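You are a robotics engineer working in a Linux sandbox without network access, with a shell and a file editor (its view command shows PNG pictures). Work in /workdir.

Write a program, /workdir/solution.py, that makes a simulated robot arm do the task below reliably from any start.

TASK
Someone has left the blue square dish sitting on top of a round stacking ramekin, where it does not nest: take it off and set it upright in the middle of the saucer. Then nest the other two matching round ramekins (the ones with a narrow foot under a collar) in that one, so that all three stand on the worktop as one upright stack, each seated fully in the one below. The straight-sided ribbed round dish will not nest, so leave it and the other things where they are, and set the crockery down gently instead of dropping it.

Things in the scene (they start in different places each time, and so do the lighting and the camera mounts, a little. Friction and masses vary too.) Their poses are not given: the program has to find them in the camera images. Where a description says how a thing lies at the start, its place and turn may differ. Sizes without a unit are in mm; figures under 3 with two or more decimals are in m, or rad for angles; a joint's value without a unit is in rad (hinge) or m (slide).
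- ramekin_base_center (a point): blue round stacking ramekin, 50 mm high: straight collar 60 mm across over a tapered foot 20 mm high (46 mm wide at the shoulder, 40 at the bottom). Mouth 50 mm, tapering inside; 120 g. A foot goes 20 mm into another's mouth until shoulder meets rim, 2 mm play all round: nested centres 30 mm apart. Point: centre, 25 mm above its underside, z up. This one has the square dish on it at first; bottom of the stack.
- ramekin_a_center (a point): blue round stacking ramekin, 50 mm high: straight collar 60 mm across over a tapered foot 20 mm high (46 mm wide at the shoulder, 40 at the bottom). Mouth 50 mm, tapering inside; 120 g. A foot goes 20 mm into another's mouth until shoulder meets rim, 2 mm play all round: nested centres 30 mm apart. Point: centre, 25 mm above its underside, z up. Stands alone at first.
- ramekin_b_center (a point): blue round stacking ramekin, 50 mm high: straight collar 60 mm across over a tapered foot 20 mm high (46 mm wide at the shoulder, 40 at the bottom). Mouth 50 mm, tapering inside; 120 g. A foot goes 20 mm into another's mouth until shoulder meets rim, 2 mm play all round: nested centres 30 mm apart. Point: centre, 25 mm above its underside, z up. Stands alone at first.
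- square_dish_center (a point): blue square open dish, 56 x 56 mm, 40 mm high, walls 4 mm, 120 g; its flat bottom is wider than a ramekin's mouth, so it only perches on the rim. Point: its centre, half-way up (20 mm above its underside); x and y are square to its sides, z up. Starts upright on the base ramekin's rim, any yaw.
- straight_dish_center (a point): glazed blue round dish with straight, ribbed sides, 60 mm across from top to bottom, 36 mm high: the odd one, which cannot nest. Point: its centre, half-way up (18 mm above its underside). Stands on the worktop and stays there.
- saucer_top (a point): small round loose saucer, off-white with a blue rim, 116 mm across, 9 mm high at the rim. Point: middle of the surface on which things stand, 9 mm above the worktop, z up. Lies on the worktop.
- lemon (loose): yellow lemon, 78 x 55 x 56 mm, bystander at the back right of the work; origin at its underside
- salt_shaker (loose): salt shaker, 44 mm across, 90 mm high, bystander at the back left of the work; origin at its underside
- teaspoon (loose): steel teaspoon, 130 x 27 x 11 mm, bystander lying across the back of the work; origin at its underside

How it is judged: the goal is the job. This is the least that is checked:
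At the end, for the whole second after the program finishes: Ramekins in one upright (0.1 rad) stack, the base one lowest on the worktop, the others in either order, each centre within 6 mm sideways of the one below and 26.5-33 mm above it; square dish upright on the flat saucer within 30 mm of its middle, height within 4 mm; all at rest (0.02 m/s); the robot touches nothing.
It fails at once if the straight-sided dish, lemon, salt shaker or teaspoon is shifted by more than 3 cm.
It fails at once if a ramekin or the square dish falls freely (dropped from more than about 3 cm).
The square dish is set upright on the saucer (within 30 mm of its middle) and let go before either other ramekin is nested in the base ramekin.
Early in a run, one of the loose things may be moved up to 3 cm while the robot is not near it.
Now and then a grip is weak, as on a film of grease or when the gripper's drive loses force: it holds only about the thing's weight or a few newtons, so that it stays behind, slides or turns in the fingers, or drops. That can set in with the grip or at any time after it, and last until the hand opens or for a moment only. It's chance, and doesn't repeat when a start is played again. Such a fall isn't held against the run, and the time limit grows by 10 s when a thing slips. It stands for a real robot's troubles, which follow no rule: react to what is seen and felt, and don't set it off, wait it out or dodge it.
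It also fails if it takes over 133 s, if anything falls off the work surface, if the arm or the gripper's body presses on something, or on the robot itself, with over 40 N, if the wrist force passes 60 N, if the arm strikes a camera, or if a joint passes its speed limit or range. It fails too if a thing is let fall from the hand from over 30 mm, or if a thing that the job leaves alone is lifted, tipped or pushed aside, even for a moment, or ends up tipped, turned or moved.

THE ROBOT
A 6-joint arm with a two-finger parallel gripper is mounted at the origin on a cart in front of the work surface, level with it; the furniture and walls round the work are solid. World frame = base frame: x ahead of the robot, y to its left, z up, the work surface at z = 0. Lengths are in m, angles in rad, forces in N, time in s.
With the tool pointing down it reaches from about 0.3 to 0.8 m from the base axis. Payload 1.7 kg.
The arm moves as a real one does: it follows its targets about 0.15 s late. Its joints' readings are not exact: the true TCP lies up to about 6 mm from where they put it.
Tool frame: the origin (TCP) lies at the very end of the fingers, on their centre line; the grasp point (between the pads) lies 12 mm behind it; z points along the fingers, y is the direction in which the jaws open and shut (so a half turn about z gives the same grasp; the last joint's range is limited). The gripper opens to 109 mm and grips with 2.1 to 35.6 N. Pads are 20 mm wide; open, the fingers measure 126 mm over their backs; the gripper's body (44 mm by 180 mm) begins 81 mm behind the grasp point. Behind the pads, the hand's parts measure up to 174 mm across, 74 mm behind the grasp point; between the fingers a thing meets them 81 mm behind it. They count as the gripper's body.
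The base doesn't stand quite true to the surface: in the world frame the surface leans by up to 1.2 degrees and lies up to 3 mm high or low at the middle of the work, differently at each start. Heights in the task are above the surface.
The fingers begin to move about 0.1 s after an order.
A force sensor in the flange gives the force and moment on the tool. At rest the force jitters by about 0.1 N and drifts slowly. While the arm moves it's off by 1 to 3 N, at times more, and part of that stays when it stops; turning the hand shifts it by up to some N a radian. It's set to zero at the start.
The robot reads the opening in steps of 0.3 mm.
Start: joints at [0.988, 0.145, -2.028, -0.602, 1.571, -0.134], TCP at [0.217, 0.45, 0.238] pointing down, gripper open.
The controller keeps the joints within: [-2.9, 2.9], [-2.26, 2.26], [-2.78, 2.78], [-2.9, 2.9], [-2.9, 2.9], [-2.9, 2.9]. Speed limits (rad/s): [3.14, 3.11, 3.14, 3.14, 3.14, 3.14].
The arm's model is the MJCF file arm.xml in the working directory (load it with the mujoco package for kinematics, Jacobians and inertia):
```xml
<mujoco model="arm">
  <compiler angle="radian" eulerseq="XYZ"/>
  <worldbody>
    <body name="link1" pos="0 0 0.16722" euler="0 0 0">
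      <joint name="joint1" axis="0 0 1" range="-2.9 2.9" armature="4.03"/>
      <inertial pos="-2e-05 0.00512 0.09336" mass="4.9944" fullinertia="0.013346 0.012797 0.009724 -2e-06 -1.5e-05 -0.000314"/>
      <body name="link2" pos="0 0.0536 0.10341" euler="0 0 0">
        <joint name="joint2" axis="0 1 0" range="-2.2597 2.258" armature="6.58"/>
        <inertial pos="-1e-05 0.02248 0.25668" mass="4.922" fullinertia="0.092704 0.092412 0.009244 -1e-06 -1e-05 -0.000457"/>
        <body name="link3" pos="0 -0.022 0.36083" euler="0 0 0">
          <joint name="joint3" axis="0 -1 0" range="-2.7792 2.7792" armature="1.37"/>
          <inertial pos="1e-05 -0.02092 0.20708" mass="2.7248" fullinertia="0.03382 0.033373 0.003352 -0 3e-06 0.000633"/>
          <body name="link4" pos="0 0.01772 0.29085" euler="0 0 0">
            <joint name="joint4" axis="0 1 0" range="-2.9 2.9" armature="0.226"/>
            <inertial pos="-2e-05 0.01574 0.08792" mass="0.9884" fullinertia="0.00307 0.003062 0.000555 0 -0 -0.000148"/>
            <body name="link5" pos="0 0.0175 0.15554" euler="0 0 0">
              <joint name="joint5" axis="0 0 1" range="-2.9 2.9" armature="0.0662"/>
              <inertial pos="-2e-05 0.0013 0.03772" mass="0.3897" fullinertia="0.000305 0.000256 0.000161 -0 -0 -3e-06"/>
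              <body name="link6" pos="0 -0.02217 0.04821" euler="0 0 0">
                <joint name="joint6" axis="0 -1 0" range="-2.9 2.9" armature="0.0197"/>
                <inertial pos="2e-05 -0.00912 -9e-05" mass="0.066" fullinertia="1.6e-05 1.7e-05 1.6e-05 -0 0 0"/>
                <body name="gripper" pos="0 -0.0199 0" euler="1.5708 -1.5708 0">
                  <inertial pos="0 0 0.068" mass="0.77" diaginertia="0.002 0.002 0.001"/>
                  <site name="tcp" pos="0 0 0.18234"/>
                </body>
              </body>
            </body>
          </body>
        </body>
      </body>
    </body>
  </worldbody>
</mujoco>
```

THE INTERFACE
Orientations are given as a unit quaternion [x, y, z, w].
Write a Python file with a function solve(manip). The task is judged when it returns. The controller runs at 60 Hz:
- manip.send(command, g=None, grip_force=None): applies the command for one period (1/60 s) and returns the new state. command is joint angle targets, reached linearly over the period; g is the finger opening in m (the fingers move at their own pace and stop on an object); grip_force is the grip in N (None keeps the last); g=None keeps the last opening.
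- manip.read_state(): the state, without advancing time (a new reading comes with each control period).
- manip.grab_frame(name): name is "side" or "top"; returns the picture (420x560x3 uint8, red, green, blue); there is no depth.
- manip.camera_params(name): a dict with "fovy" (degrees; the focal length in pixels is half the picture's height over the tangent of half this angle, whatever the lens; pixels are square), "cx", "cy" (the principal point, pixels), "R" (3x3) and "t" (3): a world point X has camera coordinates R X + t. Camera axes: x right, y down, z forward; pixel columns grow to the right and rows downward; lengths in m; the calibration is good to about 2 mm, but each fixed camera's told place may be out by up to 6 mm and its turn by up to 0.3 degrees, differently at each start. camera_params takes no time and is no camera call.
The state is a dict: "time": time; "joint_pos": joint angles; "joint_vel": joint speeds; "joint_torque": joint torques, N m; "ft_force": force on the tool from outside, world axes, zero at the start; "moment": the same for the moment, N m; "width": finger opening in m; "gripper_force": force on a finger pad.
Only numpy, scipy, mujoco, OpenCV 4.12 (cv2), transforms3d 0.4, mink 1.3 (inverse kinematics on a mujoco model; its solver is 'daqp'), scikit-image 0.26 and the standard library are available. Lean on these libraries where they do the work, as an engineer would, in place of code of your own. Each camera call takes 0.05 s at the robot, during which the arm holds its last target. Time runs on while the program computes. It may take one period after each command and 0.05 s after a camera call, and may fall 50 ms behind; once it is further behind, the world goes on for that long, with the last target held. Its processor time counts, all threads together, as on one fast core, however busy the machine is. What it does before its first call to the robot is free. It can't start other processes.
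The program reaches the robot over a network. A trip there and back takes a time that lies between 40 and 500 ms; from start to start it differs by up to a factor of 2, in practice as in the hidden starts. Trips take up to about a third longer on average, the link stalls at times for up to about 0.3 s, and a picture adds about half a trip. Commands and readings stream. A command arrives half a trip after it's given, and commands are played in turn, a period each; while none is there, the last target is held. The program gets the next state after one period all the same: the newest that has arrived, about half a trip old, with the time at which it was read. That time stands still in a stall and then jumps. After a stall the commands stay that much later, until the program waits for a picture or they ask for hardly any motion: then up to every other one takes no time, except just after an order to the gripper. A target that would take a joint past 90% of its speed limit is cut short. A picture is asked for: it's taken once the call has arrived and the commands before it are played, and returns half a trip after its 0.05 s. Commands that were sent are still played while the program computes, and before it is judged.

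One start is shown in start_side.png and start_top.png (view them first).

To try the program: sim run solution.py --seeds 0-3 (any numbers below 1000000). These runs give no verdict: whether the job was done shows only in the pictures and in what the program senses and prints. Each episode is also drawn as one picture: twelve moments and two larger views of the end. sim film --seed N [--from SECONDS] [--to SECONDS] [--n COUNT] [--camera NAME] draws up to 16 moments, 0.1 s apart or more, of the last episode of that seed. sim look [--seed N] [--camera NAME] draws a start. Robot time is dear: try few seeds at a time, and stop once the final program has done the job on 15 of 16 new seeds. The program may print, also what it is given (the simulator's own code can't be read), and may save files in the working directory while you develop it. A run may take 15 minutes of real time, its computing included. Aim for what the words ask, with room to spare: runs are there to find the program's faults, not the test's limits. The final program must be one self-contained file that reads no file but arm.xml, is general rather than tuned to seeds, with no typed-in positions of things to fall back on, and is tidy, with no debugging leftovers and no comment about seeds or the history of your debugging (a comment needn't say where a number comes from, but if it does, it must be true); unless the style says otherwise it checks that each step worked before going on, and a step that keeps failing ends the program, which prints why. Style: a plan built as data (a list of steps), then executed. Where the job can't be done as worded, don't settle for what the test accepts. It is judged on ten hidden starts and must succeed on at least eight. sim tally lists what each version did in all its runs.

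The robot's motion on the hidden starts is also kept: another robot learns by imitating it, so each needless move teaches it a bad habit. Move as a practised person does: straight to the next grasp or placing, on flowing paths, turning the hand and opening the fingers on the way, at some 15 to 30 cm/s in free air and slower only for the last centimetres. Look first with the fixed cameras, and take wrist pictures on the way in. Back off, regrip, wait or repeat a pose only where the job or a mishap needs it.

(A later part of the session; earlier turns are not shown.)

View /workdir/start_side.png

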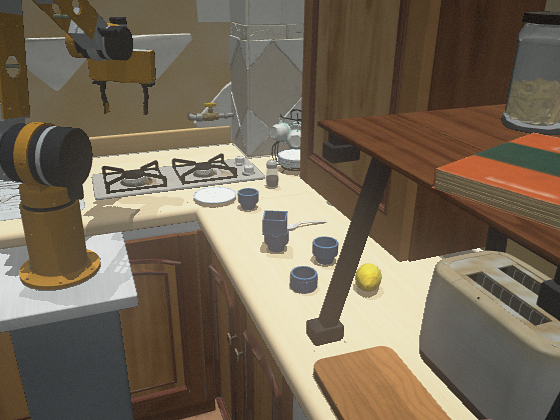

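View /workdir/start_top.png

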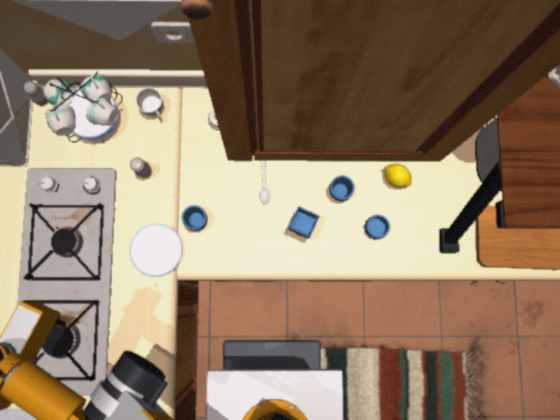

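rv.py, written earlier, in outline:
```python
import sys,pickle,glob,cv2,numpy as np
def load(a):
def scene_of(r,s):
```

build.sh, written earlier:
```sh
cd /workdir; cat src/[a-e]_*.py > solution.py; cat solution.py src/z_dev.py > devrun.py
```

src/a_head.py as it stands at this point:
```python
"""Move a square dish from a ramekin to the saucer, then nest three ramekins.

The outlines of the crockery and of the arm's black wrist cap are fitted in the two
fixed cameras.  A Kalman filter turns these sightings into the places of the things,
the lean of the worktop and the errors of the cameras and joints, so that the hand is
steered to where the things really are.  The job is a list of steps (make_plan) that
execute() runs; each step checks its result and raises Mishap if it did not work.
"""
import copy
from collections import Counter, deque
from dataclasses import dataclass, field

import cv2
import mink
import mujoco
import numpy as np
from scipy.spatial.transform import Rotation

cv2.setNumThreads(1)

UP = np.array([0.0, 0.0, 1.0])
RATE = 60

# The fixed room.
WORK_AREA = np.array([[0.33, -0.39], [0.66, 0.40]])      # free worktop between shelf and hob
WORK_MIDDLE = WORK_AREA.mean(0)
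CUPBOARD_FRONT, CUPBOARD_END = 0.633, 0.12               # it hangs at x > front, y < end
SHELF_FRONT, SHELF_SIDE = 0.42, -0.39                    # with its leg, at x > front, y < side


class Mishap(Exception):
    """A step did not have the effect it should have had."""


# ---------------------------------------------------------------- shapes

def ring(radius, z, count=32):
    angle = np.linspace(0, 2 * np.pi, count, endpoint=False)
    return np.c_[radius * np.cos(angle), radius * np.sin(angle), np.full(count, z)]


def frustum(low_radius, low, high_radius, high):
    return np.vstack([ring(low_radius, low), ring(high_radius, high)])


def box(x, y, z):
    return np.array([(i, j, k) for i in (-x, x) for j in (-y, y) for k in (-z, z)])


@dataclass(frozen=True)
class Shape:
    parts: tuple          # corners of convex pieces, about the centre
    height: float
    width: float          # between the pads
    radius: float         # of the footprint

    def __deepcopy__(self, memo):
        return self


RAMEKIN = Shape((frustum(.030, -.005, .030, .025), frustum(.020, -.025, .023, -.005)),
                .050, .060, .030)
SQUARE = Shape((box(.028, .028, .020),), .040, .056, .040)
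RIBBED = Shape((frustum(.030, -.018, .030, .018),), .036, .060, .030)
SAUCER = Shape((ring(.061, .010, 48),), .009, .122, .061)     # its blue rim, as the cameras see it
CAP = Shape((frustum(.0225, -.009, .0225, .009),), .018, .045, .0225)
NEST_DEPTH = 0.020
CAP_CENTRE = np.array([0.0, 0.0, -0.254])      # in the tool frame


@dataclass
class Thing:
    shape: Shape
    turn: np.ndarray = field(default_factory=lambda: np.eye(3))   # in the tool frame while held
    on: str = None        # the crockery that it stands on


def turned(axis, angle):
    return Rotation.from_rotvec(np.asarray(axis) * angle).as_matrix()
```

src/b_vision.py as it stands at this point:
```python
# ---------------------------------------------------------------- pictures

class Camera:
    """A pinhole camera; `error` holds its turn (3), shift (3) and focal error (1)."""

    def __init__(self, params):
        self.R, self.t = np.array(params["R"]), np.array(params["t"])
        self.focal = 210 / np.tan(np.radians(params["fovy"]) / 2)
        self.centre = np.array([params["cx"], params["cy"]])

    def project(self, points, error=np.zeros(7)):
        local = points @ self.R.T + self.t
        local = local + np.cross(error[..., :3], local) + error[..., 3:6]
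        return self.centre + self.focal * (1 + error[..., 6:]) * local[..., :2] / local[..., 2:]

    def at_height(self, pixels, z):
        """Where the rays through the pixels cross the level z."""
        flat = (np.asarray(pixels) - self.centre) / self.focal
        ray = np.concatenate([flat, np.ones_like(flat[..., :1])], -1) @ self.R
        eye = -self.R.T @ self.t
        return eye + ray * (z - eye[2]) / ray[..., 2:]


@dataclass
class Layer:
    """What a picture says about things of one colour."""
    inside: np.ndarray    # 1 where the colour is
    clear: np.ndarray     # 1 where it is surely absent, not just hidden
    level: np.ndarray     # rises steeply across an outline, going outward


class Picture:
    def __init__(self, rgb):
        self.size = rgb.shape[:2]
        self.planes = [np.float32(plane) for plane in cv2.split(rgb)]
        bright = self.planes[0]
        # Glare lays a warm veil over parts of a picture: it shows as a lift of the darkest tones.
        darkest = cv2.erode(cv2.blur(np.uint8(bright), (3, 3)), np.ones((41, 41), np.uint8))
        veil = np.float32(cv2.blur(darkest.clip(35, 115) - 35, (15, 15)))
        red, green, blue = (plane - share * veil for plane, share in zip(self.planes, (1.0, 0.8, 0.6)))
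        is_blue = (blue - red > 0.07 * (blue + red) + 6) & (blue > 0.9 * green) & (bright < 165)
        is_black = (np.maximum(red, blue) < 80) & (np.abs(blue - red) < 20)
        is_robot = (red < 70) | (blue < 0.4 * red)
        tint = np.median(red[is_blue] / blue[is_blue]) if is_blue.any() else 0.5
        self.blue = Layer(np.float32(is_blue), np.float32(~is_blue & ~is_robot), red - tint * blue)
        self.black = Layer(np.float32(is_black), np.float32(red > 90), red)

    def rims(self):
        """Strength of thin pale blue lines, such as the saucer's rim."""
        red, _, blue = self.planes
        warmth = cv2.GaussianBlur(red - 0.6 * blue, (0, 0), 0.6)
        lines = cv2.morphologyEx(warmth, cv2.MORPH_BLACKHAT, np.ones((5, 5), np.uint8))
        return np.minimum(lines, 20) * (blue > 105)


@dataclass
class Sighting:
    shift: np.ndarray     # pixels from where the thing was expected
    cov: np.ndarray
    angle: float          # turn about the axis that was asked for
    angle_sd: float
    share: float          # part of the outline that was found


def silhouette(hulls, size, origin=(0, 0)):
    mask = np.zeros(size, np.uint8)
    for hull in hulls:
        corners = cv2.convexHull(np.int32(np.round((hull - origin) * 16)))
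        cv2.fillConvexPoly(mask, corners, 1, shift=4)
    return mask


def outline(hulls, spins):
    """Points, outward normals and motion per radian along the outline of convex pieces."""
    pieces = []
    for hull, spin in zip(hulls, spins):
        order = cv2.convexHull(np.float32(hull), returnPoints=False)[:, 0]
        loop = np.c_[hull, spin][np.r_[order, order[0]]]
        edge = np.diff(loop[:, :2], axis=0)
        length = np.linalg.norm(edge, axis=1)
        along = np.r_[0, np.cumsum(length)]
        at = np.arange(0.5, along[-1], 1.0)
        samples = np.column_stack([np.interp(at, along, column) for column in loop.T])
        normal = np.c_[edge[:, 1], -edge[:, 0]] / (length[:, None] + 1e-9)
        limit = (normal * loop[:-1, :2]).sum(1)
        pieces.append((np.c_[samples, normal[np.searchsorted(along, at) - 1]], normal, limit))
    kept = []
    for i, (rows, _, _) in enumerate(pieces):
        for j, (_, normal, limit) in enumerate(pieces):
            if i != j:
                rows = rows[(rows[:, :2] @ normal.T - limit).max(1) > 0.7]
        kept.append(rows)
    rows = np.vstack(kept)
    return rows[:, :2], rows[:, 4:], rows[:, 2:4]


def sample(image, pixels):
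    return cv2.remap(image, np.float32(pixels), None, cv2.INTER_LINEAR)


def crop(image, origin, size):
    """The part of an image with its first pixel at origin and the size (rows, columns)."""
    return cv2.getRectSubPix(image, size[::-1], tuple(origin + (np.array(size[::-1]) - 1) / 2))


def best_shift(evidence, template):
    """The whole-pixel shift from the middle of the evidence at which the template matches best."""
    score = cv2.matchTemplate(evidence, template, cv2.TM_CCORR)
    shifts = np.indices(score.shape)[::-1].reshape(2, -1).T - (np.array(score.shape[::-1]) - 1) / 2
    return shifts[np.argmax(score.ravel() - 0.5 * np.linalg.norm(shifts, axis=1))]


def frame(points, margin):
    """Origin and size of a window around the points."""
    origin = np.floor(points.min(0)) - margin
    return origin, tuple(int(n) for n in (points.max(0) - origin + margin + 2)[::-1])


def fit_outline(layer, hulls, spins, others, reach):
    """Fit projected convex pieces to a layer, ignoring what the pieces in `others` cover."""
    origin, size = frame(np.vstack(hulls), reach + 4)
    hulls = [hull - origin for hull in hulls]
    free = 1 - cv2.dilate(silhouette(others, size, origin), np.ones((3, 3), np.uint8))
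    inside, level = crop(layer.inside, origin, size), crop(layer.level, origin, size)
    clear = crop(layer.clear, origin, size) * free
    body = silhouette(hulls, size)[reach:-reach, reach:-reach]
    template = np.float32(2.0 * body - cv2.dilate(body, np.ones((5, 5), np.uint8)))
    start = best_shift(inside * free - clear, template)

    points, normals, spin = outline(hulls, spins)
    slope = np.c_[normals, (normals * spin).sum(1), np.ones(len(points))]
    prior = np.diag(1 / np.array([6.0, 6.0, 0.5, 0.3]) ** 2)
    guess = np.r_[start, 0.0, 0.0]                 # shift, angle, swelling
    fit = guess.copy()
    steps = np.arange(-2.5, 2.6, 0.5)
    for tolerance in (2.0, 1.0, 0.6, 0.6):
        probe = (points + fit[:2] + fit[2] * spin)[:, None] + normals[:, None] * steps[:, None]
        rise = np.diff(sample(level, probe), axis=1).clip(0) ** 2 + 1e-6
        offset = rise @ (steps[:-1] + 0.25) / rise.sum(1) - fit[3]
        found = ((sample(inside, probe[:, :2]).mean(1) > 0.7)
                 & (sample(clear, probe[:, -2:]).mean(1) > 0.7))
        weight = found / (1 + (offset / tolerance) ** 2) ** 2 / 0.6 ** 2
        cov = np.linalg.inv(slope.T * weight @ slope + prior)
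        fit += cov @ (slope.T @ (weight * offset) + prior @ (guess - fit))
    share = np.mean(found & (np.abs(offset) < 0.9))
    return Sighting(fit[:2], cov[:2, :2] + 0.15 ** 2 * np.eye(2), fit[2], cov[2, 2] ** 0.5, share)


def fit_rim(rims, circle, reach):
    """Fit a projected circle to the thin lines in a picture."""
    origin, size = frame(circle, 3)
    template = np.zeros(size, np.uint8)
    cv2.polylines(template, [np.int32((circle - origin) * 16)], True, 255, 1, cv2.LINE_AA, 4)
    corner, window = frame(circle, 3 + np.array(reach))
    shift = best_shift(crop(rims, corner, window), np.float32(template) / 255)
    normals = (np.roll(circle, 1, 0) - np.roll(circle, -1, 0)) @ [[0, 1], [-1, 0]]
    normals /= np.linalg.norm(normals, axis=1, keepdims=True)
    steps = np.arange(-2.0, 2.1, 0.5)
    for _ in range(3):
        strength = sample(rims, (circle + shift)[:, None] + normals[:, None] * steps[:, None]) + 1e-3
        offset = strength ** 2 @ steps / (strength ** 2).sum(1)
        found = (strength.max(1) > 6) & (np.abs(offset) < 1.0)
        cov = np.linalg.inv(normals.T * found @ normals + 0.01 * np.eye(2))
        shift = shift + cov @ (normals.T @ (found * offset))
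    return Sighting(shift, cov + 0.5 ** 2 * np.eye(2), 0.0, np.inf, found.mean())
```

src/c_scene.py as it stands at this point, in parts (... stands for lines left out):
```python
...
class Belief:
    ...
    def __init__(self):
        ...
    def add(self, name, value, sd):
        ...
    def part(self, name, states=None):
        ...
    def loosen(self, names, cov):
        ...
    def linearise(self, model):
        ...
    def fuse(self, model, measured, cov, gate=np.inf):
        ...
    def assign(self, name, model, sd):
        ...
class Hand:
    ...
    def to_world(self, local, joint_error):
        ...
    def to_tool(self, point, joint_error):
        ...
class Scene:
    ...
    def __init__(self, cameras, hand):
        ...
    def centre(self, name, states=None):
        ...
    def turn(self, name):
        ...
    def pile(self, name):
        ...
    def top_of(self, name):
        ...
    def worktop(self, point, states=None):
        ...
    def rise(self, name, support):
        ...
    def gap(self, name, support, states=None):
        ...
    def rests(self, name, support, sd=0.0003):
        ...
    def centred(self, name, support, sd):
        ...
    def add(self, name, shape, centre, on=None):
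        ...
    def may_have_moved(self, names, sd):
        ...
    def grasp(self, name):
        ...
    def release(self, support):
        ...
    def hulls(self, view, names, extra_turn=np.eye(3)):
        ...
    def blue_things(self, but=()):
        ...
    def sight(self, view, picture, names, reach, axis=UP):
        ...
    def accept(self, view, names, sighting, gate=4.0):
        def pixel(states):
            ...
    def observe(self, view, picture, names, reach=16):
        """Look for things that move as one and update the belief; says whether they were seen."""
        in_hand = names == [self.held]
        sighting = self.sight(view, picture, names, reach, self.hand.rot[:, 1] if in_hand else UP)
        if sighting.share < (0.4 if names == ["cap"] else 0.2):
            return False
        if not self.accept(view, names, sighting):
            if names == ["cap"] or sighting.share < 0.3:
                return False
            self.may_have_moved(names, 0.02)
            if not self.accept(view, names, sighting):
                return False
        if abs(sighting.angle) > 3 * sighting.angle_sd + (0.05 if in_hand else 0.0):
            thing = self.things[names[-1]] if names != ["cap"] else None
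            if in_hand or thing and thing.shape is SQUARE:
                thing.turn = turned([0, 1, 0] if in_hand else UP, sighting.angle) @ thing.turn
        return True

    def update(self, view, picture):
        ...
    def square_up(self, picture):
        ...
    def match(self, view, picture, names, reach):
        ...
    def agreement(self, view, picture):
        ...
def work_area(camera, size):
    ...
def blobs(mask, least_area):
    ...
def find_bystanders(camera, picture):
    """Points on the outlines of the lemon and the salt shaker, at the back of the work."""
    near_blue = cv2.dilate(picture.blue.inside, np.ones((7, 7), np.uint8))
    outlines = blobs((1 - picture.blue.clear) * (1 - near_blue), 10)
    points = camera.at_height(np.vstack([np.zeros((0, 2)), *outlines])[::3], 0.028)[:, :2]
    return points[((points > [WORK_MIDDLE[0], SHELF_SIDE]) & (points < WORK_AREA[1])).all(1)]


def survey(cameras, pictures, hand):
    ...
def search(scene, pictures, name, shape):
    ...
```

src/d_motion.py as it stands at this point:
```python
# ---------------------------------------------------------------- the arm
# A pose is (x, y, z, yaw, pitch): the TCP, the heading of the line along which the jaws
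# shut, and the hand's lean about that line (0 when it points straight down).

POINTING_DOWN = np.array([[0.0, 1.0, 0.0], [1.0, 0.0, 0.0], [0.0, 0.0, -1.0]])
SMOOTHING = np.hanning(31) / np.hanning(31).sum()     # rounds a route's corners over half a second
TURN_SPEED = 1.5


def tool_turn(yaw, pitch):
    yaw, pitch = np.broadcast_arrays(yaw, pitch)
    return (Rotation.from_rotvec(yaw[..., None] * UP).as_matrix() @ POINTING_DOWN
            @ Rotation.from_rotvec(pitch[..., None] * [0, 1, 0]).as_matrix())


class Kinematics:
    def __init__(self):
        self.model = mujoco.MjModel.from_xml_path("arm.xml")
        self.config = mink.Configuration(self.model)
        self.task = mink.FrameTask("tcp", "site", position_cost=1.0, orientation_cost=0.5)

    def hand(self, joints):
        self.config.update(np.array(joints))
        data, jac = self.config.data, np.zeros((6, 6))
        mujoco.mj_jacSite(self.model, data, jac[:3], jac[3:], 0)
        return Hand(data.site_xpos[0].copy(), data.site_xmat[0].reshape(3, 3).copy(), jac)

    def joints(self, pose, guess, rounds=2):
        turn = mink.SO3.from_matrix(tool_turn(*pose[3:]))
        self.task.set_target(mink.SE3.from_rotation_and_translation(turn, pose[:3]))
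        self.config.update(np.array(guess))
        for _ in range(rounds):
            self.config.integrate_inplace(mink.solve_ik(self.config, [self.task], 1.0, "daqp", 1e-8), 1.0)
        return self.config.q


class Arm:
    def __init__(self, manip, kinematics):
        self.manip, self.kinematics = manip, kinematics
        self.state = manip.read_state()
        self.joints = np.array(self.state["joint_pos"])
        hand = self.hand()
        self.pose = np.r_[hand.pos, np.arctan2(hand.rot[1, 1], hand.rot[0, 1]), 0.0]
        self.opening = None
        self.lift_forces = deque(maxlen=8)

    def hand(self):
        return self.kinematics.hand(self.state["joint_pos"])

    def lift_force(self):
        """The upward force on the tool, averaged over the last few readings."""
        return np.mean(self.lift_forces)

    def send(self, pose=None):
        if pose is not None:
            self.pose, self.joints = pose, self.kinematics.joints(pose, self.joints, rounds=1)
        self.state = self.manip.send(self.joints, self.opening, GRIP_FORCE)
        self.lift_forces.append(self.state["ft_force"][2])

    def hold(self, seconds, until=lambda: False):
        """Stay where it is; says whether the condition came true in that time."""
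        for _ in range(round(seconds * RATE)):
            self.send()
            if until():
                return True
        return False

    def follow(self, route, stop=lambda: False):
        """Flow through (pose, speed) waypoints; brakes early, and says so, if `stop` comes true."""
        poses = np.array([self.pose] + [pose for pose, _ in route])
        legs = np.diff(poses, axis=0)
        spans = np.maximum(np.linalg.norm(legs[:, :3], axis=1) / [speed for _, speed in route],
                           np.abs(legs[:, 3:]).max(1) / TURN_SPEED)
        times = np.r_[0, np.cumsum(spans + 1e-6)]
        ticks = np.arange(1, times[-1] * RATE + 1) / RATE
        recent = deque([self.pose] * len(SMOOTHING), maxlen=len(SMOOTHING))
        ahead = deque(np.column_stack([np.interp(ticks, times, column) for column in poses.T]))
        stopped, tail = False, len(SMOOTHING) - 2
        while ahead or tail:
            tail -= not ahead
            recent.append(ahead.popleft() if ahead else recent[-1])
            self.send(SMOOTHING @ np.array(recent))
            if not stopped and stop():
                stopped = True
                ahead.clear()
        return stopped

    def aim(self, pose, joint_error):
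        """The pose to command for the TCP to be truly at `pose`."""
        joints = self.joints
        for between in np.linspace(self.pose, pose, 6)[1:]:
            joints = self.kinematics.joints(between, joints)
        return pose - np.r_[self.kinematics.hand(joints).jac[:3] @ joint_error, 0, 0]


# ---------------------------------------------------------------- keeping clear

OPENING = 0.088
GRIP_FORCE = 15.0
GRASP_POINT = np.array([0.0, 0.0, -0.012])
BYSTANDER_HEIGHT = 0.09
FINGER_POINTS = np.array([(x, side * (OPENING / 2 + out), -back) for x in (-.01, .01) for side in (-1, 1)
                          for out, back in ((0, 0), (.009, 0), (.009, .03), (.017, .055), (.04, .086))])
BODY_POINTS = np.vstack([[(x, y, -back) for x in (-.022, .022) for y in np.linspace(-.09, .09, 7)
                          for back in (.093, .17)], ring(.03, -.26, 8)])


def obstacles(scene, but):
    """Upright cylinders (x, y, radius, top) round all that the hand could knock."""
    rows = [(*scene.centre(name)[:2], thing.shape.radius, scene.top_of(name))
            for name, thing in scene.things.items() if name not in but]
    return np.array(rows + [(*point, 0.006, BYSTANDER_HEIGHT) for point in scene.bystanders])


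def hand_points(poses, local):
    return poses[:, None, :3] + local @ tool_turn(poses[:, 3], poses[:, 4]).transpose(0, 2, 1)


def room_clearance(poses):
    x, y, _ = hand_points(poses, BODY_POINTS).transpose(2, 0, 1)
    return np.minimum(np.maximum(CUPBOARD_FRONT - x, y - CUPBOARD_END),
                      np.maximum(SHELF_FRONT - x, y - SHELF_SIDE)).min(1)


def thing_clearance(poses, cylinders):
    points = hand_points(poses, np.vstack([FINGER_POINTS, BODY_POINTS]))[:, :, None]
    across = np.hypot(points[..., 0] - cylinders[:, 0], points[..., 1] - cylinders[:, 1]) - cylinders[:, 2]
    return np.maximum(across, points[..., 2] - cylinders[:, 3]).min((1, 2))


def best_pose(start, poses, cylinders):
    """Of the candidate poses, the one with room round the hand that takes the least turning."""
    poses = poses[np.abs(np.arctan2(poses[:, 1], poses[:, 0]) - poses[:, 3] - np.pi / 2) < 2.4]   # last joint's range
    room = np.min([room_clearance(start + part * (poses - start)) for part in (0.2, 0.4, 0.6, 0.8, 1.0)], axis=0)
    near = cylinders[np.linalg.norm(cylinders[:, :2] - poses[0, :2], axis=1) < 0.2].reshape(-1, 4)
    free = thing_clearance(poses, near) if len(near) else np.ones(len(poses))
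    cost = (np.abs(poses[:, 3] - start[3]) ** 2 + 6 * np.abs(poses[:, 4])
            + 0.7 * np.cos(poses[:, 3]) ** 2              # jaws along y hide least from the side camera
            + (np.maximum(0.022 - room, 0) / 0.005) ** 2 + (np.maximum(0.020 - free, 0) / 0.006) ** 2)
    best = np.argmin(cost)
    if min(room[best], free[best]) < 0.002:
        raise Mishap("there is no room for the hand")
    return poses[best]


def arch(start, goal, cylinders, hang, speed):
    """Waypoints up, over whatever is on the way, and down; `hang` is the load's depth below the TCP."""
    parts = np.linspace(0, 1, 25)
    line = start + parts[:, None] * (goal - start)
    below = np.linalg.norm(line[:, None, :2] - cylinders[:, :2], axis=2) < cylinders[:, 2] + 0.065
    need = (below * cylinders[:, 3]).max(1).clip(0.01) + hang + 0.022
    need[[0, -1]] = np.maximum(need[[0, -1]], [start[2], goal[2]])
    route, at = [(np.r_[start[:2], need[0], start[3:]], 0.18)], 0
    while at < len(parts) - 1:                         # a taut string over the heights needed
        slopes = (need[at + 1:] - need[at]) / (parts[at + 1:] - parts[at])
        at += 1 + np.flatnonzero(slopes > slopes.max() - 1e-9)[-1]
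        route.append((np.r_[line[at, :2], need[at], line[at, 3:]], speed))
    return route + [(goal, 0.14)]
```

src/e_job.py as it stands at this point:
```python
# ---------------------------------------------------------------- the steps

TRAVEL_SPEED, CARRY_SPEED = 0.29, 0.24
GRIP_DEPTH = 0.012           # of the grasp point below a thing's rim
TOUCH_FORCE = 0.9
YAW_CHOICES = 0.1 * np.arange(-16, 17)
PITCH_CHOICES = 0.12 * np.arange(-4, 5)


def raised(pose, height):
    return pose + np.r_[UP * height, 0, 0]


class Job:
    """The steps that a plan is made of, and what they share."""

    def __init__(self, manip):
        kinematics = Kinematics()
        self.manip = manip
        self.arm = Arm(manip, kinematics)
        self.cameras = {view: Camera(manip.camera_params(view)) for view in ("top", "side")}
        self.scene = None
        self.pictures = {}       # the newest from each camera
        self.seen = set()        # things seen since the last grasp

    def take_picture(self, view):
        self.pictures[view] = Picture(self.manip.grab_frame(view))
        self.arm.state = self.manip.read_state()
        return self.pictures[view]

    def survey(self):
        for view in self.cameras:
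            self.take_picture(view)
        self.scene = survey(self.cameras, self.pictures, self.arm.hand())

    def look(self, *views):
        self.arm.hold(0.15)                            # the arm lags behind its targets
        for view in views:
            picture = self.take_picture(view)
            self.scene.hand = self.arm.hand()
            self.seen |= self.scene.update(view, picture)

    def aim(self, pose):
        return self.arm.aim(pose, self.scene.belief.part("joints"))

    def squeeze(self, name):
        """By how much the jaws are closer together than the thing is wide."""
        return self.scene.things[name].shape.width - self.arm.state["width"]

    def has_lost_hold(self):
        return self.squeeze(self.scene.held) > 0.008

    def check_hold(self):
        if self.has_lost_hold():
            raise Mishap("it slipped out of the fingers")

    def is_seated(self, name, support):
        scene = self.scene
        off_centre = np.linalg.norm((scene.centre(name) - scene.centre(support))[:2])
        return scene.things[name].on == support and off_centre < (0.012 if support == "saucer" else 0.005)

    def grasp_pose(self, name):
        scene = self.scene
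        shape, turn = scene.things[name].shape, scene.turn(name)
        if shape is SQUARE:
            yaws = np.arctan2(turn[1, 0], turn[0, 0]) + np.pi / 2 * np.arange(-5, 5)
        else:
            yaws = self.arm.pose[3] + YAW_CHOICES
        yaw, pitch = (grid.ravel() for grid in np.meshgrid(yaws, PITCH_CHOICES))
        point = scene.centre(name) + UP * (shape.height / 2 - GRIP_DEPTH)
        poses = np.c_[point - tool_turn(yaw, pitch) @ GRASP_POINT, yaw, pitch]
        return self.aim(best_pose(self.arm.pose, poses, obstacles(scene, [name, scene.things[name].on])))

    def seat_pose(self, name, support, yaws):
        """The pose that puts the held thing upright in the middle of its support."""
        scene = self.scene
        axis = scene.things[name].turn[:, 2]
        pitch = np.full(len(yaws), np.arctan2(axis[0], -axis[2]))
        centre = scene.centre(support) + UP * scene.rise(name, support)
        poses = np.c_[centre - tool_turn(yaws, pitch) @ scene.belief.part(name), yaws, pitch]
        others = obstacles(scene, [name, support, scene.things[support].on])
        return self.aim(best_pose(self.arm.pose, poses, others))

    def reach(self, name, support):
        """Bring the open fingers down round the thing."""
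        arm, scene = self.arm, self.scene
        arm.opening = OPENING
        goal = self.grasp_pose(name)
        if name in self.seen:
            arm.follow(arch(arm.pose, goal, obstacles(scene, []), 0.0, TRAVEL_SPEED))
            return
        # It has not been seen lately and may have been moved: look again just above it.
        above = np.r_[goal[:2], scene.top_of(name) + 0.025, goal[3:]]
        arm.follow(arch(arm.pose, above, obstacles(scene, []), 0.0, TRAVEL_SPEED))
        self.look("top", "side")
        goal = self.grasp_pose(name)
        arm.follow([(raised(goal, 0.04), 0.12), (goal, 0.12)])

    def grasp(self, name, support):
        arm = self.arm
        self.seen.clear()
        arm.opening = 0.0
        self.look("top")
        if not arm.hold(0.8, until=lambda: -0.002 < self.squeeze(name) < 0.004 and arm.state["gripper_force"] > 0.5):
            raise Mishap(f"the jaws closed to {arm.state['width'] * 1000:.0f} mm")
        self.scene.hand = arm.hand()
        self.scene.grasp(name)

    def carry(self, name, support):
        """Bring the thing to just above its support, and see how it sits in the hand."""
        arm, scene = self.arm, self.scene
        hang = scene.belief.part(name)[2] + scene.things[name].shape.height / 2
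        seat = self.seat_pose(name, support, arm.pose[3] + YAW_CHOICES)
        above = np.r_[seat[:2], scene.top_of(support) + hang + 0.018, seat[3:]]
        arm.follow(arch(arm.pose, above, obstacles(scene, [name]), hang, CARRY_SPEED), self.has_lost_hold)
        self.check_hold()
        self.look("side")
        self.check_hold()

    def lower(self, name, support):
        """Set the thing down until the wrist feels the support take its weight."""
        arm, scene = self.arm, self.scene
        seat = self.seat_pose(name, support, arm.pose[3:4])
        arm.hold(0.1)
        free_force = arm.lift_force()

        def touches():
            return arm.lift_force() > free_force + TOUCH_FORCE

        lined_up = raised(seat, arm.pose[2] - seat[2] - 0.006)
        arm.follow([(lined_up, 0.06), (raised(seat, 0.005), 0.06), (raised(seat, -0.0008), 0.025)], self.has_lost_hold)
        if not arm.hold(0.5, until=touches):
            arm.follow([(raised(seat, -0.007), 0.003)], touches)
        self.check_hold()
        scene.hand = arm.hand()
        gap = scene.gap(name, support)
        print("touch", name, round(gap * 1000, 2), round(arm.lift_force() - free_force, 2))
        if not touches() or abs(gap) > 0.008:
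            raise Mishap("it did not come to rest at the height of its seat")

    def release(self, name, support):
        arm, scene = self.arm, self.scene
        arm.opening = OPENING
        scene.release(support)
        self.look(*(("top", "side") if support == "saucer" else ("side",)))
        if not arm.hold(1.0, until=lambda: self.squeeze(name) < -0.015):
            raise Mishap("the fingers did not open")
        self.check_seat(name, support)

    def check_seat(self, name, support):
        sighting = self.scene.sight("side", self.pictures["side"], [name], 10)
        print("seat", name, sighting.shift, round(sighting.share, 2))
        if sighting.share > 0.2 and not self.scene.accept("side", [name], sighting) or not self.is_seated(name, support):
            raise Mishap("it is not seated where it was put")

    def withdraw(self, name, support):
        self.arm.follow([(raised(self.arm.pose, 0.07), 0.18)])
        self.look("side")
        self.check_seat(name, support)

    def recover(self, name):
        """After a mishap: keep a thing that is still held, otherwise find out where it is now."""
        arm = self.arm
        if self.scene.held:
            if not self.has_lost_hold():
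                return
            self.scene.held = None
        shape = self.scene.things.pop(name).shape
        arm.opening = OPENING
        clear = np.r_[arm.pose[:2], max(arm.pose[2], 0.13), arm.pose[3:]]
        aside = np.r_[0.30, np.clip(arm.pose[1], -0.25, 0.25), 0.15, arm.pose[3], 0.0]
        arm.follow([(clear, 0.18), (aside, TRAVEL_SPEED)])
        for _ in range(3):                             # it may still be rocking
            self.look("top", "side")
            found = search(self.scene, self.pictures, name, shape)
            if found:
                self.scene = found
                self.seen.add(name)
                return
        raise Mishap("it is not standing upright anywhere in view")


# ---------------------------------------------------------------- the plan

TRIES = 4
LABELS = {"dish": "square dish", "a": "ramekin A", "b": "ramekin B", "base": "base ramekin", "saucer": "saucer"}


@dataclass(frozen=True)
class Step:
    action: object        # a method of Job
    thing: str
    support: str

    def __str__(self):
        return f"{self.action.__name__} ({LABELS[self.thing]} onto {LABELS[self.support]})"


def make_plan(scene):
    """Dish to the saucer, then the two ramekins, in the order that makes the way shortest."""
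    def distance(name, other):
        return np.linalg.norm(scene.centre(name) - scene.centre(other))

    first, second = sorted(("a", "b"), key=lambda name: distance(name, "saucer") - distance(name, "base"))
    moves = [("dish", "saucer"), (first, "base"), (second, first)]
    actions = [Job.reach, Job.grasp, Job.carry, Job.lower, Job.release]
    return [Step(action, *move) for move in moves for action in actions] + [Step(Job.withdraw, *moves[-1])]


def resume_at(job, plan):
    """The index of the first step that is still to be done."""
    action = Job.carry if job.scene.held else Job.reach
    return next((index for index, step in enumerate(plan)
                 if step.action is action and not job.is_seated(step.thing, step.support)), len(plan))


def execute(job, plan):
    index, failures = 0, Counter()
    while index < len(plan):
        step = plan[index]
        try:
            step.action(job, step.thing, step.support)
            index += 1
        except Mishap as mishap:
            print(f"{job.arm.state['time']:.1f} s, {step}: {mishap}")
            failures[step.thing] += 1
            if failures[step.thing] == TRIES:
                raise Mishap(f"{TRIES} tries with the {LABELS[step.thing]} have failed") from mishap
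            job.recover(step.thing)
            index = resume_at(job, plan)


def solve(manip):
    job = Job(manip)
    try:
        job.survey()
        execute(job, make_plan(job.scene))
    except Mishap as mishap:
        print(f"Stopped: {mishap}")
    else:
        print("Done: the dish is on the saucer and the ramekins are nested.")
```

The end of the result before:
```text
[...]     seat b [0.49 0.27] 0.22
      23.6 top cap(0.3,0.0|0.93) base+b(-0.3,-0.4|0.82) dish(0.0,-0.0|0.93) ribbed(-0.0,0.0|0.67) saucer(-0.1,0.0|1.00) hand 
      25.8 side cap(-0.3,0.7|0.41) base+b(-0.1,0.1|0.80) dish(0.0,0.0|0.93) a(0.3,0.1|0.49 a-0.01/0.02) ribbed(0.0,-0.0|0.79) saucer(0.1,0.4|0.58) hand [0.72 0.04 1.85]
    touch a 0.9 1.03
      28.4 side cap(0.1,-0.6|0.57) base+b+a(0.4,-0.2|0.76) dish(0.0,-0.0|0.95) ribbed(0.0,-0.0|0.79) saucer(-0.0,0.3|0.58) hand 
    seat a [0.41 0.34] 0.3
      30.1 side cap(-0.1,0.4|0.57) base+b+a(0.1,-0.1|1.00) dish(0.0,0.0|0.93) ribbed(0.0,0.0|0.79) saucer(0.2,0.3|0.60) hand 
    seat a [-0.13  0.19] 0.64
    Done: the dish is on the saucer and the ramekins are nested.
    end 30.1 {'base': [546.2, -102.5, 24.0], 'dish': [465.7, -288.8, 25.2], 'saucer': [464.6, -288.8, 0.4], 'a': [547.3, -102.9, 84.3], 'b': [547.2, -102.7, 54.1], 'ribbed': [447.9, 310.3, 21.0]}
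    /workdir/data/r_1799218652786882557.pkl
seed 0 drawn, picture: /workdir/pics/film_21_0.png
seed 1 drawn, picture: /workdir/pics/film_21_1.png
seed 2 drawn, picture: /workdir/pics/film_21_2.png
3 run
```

```bash
cd /workdir; python - <<'E'
from rv import *
r=load('8657111907123');K=Kinematics()
cams={c:Camera(r['par'][c]) for c in('top','side')}
s0=survey(cams,{n:Picture(im) for n,im,_ in r['frames'][:2]},K.hand(r['log'][0][0]))
print(s0.bystanders.round(3).tolist())
for i,a,b in r['ev']:
    if 18<r['frames'][i][2]['time']<19:
        sc=scene_of(r,b);sc.bystanders=s0.bystanders;h=sc.hand
        st=np.r_[h.pos,np.arctan2(h.rot[1,1],h.rot[0,1]),np.arcsin(h.rot[2,0])];print(st,sc.centre('a'),room_clearance(st[None]),tool_turn(st[3],st[4])-h.rot)
        yaw=st[3]+0.2*np.arange(-8,9);P=np.c_[np.tile(sc.centre('a'),(17,1)),yaw,yaw*0]
        print(yaw);print(room_clearance(P)*1e3);print(thing_clearance(P,obstacles(sc,['a']))*1e3)
E
python rv.py 8657111907123 top
```

View /workdir/pics/film_21_0.png

```text
[[0.66, 0.111], [0.66, 0.104], [0.66, 0.091], [0.66, 0.084], [0.66, 0.077], [0.66, 0.069], [0.66, 0.062], [0.66, 0.04], [0.66, 0.025], [0.66, 0.017], [0.66, 0.01], [0.66, 0.003], [0.66, -0.005], [0.66, -0.012], [0.66, -0.02], [0.66, -0.027], [0.66, -0.034], [0.66, -0.042], [0.66, -0.049], [0.657, -0.057], [0.657, -0.064], [0.657, -0.071], [0.657, -0.079], [0.657, -0.086], [0.657, -0.093], [0.657, -0.101], [0.657, -0.108], [0.657, -0.116], [0.657, -0.123], [0.657, -0.13], [0.657, -0.138], [0.657, -0.145], [0.657, -0.152], [0.657, -0.16], [0.657, -0.167], [0.657, -0.175], [0.657, -0.182], [0.657, -0.189], [0.657, -0.197], [0.657, -0.204], [0.657, -0.211], [0.657, -0.219], [0.657, -0.226], [0.657, -0.234], [0.657, -0.241], [0.657, -0.248], [0.657, -0.256], [0.657, -0.263], [0.657, -0.27], [0.657, -0.278], [0.655, -0.285], [0.657, -0.292], [0.657, -0.3], [0.657, -0.307], [0.657, -0.315], [0.657, -0.322], [0.657, -0.329], [0.657, -0.337], [0.657, -0.344], [0.657, -0.351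], [0.657, -0.359], [0.657, -0.366], [0.657, -0.373], [0.657, -0.381], [0.657, -0.388], [0.617, -0.279], [0.612, -0.271], [0.607, -0.264], [0.602, -0.257], [0.594, -0.254], [0.587, -0.259], [0.58, -0.263], [0.572, -0.268], [0.565, -0.275], [0.562, -0.282], [0.562, -0.289], [0.562, -0.297], [0.562, -0.304], [0.567, -0.311], [0.575, -0.319], [0.58, -0.324], [0.587, -0.327], [0.595, -0.325], [0.602, -0.32], [0.609, -0.313], [0.614, -0.306], [0.617, -0.299], [0.617, -0.291], [0.617, -0.284], [0.624, 0.305], [0.617, 0.305], [0.609, 0.312], [0.604, 0.319], [0.597, 0.316], [0.594, 0.309], [0.594, 0.302], [0.599, 0.294], [0.607, 0.292], [0.614, 0.292], [0.622, 0.295], [0.627, 0.3]]
[ 0.58  0.1   0.06  0.93 -0.  ] [ 0.46 -0.31  0.02] [0.01] [[-0.  0. -0.]
 [-0.  0. -0.]
 [ 0. -0. -0.]]
[-0.67 -0.47 -0.27 -0.07  0.13  0.33  0.53  0.73  0.93  1.13  1.33  1.53  1.73  1.93  2.13  2.33  2.53]
[ 9.42 22.14 37.27 52.81 49.52 33.51 22.07  7.98 -2.46 -8.   -9.92 -8.15 -9.6  -9.29 -5.32  2.16 12.85]
[31.6  25.36 18.36 18.36 18.36 18.36 18.36 25.36 32.8  49.53 61.44 68.41 69.9  64.68 57.   44.19 26.59]
```

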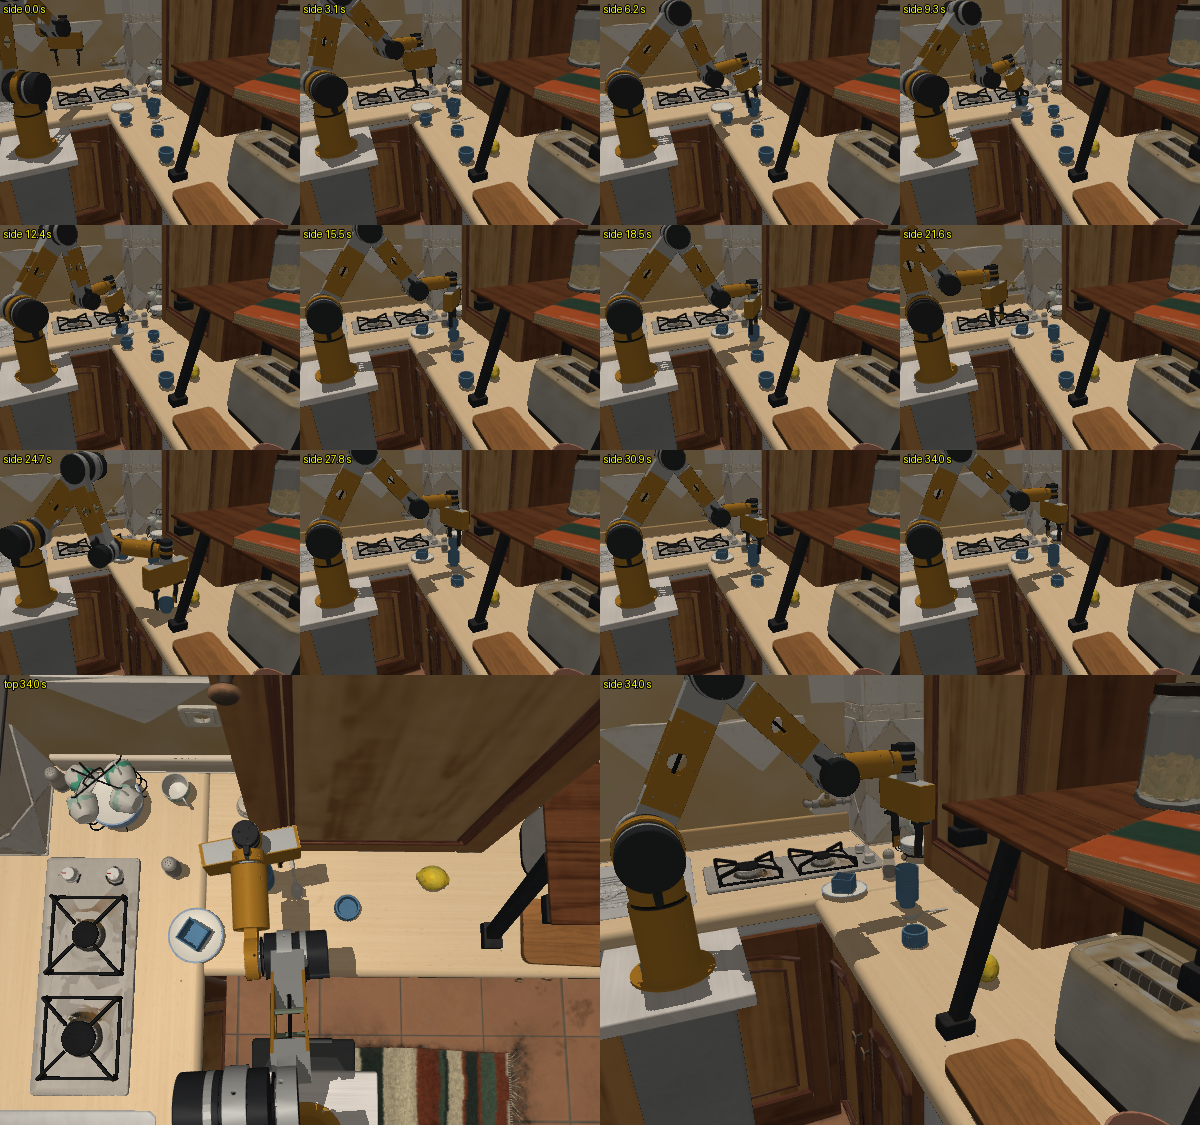

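```bash
cd /workdir; python - <<'E'
def sub(f,*pairs):
    s=open(f).read()
    for a,b in pairs:
        assert a in s,a
        s=s.replace(a,b)
    open(f,'w').write(s)
sub('src/a_head.py',("CUPBOARD_FRONT, CUPBOARD_END = 0.633, 0.12               # it hangs at x > front, y < end","CUPBOARD_FRONT = 0.633                                   # it hangs at x > front"),("0.42, -0.39    ","0.42, -0.395   "))
sub('src/b_vision.py',
("""    share: float          # part of the outline that was found
""","""    share: float          # part of the outline that was found
    vacated: bool = True  # whether bare background shows where the thing was expected
"""),
("""    inside, level = crop(layer.inside, origin, size), crop(layer.level, origin, size)
    clear = crop(layer.clear, origin, size) * free
    body = silhouette(hulls, size)[reach:-reach, reach:-reach]
""","""    inside, clear = (crop(mask, origin, size) * free for mask in (layer.inside, layer.clear))
    level = crop(layer.level, origin, size)
    body = silhouette(hulls, size)
    vacated = clear[body > 0].mean() > 0.07
    body = body[reach:-reach, reach:-reach]
"""),
("inside * free - clear","inside - clear"),
("cov[2, 2] ** 0.5, share)","cov[2, 2] ** 0.5, share, vacated)"))
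sub('src/c_scene.py',
("""            if names == ["cap"] or sighting.share < 0.3:
                return False
            self.may_have_moved(names, 0.02)
            if not self.accept(view, names, sighting):
                return False
""","""            if names == ["cap"] or sighting.share < 0.3:
                return False
            if np.linalg.norm(sighting.shift) > 4 and not sighting.vacated:
                return False
            settled = self.belief.P.copy()
            self.may_have_moved(names, 0.012)
            if not self.accept(view, names, sighting, gate=3.3):
                self.belief.P = settled
                return False
"""),
("(points < WORK_AREA[1])","(points < [CUPBOARD_FRONT + 0.01, WORK_AREA[1, 1]])"))
sub('src/d_motion.py',
("""np.minimum(np.maximum(CUPBOARD_FRONT - x, y - CUPBOARD_END),
                      np.maximum""","np.minimum(CUPBOARD_FRONT - x, np.maximum"),
("""    poses = poses[np.abs(np.arctan2(poses[:, 1], poses[:, 0]) - poses[:, 3] - np.pi / 2) < 2.4]   # last joint's range
""","""    last_joint = np.arctan2(poses[:, 1], poses[:, 0]) - poses[:, 3] - np.pi / 2
    poses, last_joint = poses[np.abs(last_joint) < 2.5], last_joint[np.abs(last_joint) < 2.5]
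"""),
("(np.abs(poses[:, 3] - start[3]) ** 2 + 6","((poses[:, 3] - start[3]) ** 2 + 0.25 * last_joint ** 2 + 6"))
sub('src/e_job.py',("0.1 * np.arange(-16, 17)","0.1 * np.arange(-25, 26)"))
E
cat > replay.py <<'E'
from rv import *
for a in sys.argv[1:]:
  r=load(a)
  for i,a,b in r['ev']:
    n,im,st=r['frames'][i];sc=scene_of(r,a);old={k:sc.centre(k).copy() for k in sc.things};seen=sc.update(n,Picture(im))
    print('%.1f'%st['time'],n,seen,{k:((sc.centre(k)-old[k])*1e3).round(1).tolist() for k in old if np.linalg.norm(sc.centre(k)-old[k])>.003})
E
sed -i 's/^_VERB=True/_VERB=False/' src/z_dev.py; sh build.sh; python replay.py 8652786882557 | head -8;  sim run devrun.py --seeds 3-8
```

```text
4.7 top {'a', 'ribbed', 'b', 'saucer'} {'b': [8.6, 25.5, 0.4]}
5.5 side {'a', 'dish', 'b', 'saucer', 'base', 'ribbed'} {}
7.2 top {'a', 'ribbed', 'b', 'saucer'} {}
9.6 side {'a', 'dish', 'saucer', 'base', 'ribbed'} {}
11.9 top {'a', 'dish', 'b', 'saucer', 'base', 'ribbed'} {}
12.5 side {'dish', 'saucer'} {}
15.8 top {'base', 'dish', 'ribbed', 'saucer'} {}
18.4 side {'dish', 'b', 'saucer', 'base', 'ribbed'} {'b': [5.4, 2.4, 1.3]}
seed 3: ran (27.37 s, 0.09 s of it while the program computed)
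  peaks (forces smoothed over 0.04 s; joint_speed as a share of its limit): {'wrist_N': 12.6, 'joint_speed': 0.23}
  printed:
      5.7 top cap(0.5,-0.1|0.95) a(0.0,-0.0|0.98) b(0.2,8.4|1.00)REJ b(0.2,8.4|1.00) ribbed(-0.1,0.1|0.95) saucer(0.2,-0.1|1.00) hand 
    touch dish 1.01 1.74
    seat dish [ 0.17 -0.02] 0.73
    touch b 1.37 1.75
    seat b [-0.53  0.51] 0.05
    touch a 0.12 0.99
    seat a [ 0.04 -0.05] 0.12
    seat a [-0.34  0.35] 0.31
    Done: the dish is on the saucer and the ramekins are nested.
    end 25.9 {'base': [477.5, -33.2, 21.0], 'dish': [528.2, -181.8, 25.7], 'saucer': [526.6, -180.1, 0.3], 'a': [477.5, -33.7, 81.4], 'b': [477.4, -33.7, 51.3], 'ribbed': [493.9, 127.1, 14.6]}
    /workdir/data/r_1799218896917943231.pkl
seed 4: ran (29.54 s, 0.1 s of it while the program computed)
  peaks (forces smoothed over 0.04 s; joint_speed as a share of its limit): {'wrist_N': 6.72, 'joint_speed': 0.25}
  printed:
      5.2 side cap(1.3,0.7|0.56) base+dish(0.2,-0.0|0.85) a(-5.1,-1.6|0.88)REJ a(-5.1,-1.6|0.88) b(-0.1,-0.1|1.00) ribbed(0.2,0.5|0.63) saucer(-0.2,0.2|0.81) hand 
    touch dish -0.34 1.04
    seat dish [ 0.19 -0.07] 0.51
    touch a 0.62 1.38
    seat a [0.3  0.18] 0.22
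      21.9 top cap(0.5,0.2|0.96) base+a(0.1,-0.1|1.00) dish(-0.1,-0.0|0.95) b(-4.1,-10.2|0.22)REJ ribbed(0.0,0.0|0.89) saucer(-0.0,-0.0|1.00) hand 
    touch b 0.61 1.35
    seat b [0.61 0.2 ] 0.18
    seat b [0.39 0.11] 0.43
    Done: the dish is on the saucer and the ramekins are nested.
    end 28.1 {'base': [516.2, -87.1, 25.0], 'dish': [508.2, 277.1, 28.5], 'saucer': [507.4, 277.2, 3.9], 'a': [516.8, -87.4, 55.1], 'b': [516.9, -87.4, 85.2], 'ribbed': [490.3, -265.2, 18.2]}
    /workdir/data/r_1799218895564664946.pkl
seed 5: ran (33.35 s, 0.13 s of it while the program computed)
  peaks (forces smoothed over 0.04 s; joint_speed as a share of its limit): {'wrist_N': 14.27, 'joint_speed': 0.29}
  printed:
      3.1 side cap(-0.6,-1.6|0.69) base+dish(-0.1,-0.0|0.67) a(11.2,1.3|0.35)REJ a(11.2,1.3|0.35) b(-0.1,0.1|1.00) ribbed(0.2,-0.2|0.93) saucer(-0.1,0.0|1.00) hand 
    touch dish -1.61 11.44
    seat dish [-0.03  0.08] 0.71
    touch a 1.81 1.0
    seat a [0.1  0.29] 0.2
    touch b -0.89 4.58
    seat b [ 0.08 -0.79] 0.14
    seat b [ 0.07 -0.28] 0.3
    Done: the dish is on the saucer and the ramekins are nested.
    end 31.9 {'base': [394.0, 294.0, 28.8], 'dish': [427.5, 15.6, 27.2], 'saucer': [427.3, 18.2, 2.5], 'a': [394.2, 294.1, 59.1], 'b': [394.4, 294.3, 89.0], 'ribbed': [520.6, 182.0, 19.8]}
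    /workdir/data/r_1799218915735901913.pkl
seed 6: ran (37.38 s, 0.19 s of it while the program computed)
  peaks (forces smoothed over 0.04 s; joint_speed as a share of its limit): {'wrist_N': 22.9, 'joint_speed': 0.38}
  printed:
      5.8 top cap(-0.2,-0.1|0.69) base+dish(0.1,-0.2|0.31) a(-0.0,0.0|1.00) b(3.7,7.2|1.00)REJ b(3.7,7.2|1.00) ribbed(0.0,0.0|1.00) saucer(0.1,-0.2|1.00) hand 
    touch dish 1.31 1.14
    seat dish [ 0.08 -0.1 ] 0.94
      15.2 top cap(0.4,0.2|0.93) base(0.0,-0.0|1.00) dish(0.1,-0.2|0.98) a(-0.0,0.0|1.00) b(8.7,-14.6|0.31)REJ b(8.7,-14.6|0.31)REJ ribbed(-0.0,0.0|1.00) saucer(0.1,-0.2|1.00) hand 
      18.4 side cap(-0.3,0.5|0.55) base(-0.0,-2.5|0.31)REJ base(-0.0,-2.5|0.31) dish(-0.0,-0.0|0.96) a(-0.0,0.1|0.69) b(-0.3,0.0|0.22 a-0.07/0.05) ribbed(-0.0,-0.1|0.85) saucer(-0.4,-0.0|0.56) hand [-0.35 -0.02  1.84]
    touch b 13.83 14.68
    20.0 s, lower (ramekin B onto base ramekin): it did not come to rest at the height of its seat
    touch b 9.64 1.04
    23.0 s, lower (ramekin B onto base ramekin): it did not come to rest at the height of its seat
    touch b 0.09 1.05
    seat b [0.25 0.25] 0.12
    touch a 0.39 1.32
    seat a [ 1.48 -0.1 ] 0.09
    seat a [-0.13  0.05] 0.28
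    Done: the dish is on the saucer and the ramekins are nested.
    end 35.8 {'base': [482.5, 319.0, 28.1], 'dish': [465.1, -315.8, 29.5], 'saucer': [463.4, -315.8, 4.4], 'a': [482.6, 318.7, 88.4], 'b': [482.5, 318.6, 58.3], 'ribbed': [492.9, 25.9, 19.4]}
    /workdir/data/r_1799218929036690976.pkl
seed 7: ran (29.15 s, 0.07 s of it while the program computed)
  peaks (forces smoothed over 0.04 s; joint_speed as a share of its limit): {'wrist_N': 9.73, 'joint_speed': 0.43}
  printed:
      4.5 top cap(-2.3,1.0|0.90) base+dish(0.1,0.2|0.32) a(0.0,-0.1|1.00) b(-0.1,-0.1|1.00) ribbed(0.1,0.1|0.70) saucer(-3.6,-9.2|1.00)REJ saucer(-3.6,-9.2|1.00) hand 
    touch dish 1.08 1.23
    seat dish [ 0.3  -0.12] 0.84
    touch a 0.07 1.0
    seat a [0.55 0.37] 0.17
    touch b 0.78 1.04
    seat b [0.38 0.3 ] 0.15
    seat b [0.33 0.24] 0.25
    Done: the dish is on the saucer and the ramekins are nested.
    end 27.7 {'base': [439.4, -250.8, 19.8], 'dish': [535.5, -141.0, 26.9], 'saucer': [533.0, -141.1, 1.4], 'a': [439.7, -251.0, 50.0], 'b': [439.7, -250.9, 80.2], 'ribbed': [477.2, 307.8, 23.8]}
    /workdir/data/r_1799219037447886748.pkl
seed 8: ran (36.98 s, 0.18 s of it while the program computed)
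  peaks (forces smoothed over 0.04 s; joint_speed as a share of its limit): {'wrist_N': 7.84, 'joint_speed': 0.24}
  printed:
      3.2 top cap(2.8,1.0|0.43) base+dish(-0.8,-0.2|0.29) a(-2.3,-6.8|1.00)REJ a(-2.3,-6.8|1.00) b(-0.0,0.1|1.00) ribbed(0.0,0.1|1.00) saucer(0.0,0.0|0.69) hand 
    touch dish -0.32 0.91
    seat dish [ 0.03 -0.06] 0.69
    touch a 1.16 1.6
    seat a [-0.2  -5.62] 0.07
    24.4 s, carry (ramekin B onto ramekin A): it slipped out of the fingers
      search None [1.   0.96] [0.88 0.84]
      search dish [0. 0.] [-0.17 -0.74]
      search a [0. 0.] [-0.24 -0.13]
      search ribbed [0. 0.] [-0.11 -0.64]
    touch b 0.34 0.93
    seat b [ 0.24 -0.14] 0.06
    seat b [ 0.08 -0.07] 0.26
    Done: the dish is on the saucer and the ramekins are nested.
    end 35.5 {'base': [411.2, 310.9, 23.2], 'dish': [547.9, -138.2, 27.7], 'saucer': [547.4, -138.0, 2.6], 'a': [411.2, 311.5, 53.6], 'ribbed': [428.4, 40.6, 16.9], 'b': [411.3, 311.6, 83.8]}
    /workdir/data/r_1799219135893692543.pkl
seed 3 drawn, picture: /workdir/pics/film_27_3.png
seed 4 drawn, picture: /workdir/pics/film_27_4.png
seed 5 drawn, picture: /workdir/pics/film_27_5.png
seed 6 drawn, picture: /workdir/pics/film_27_6.png
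seed 7 drawn, picture: /workdir/pics/film_27_7.png
seed 8 drawn, picture: /workdir/pics/film_27_8.png
6 run
```

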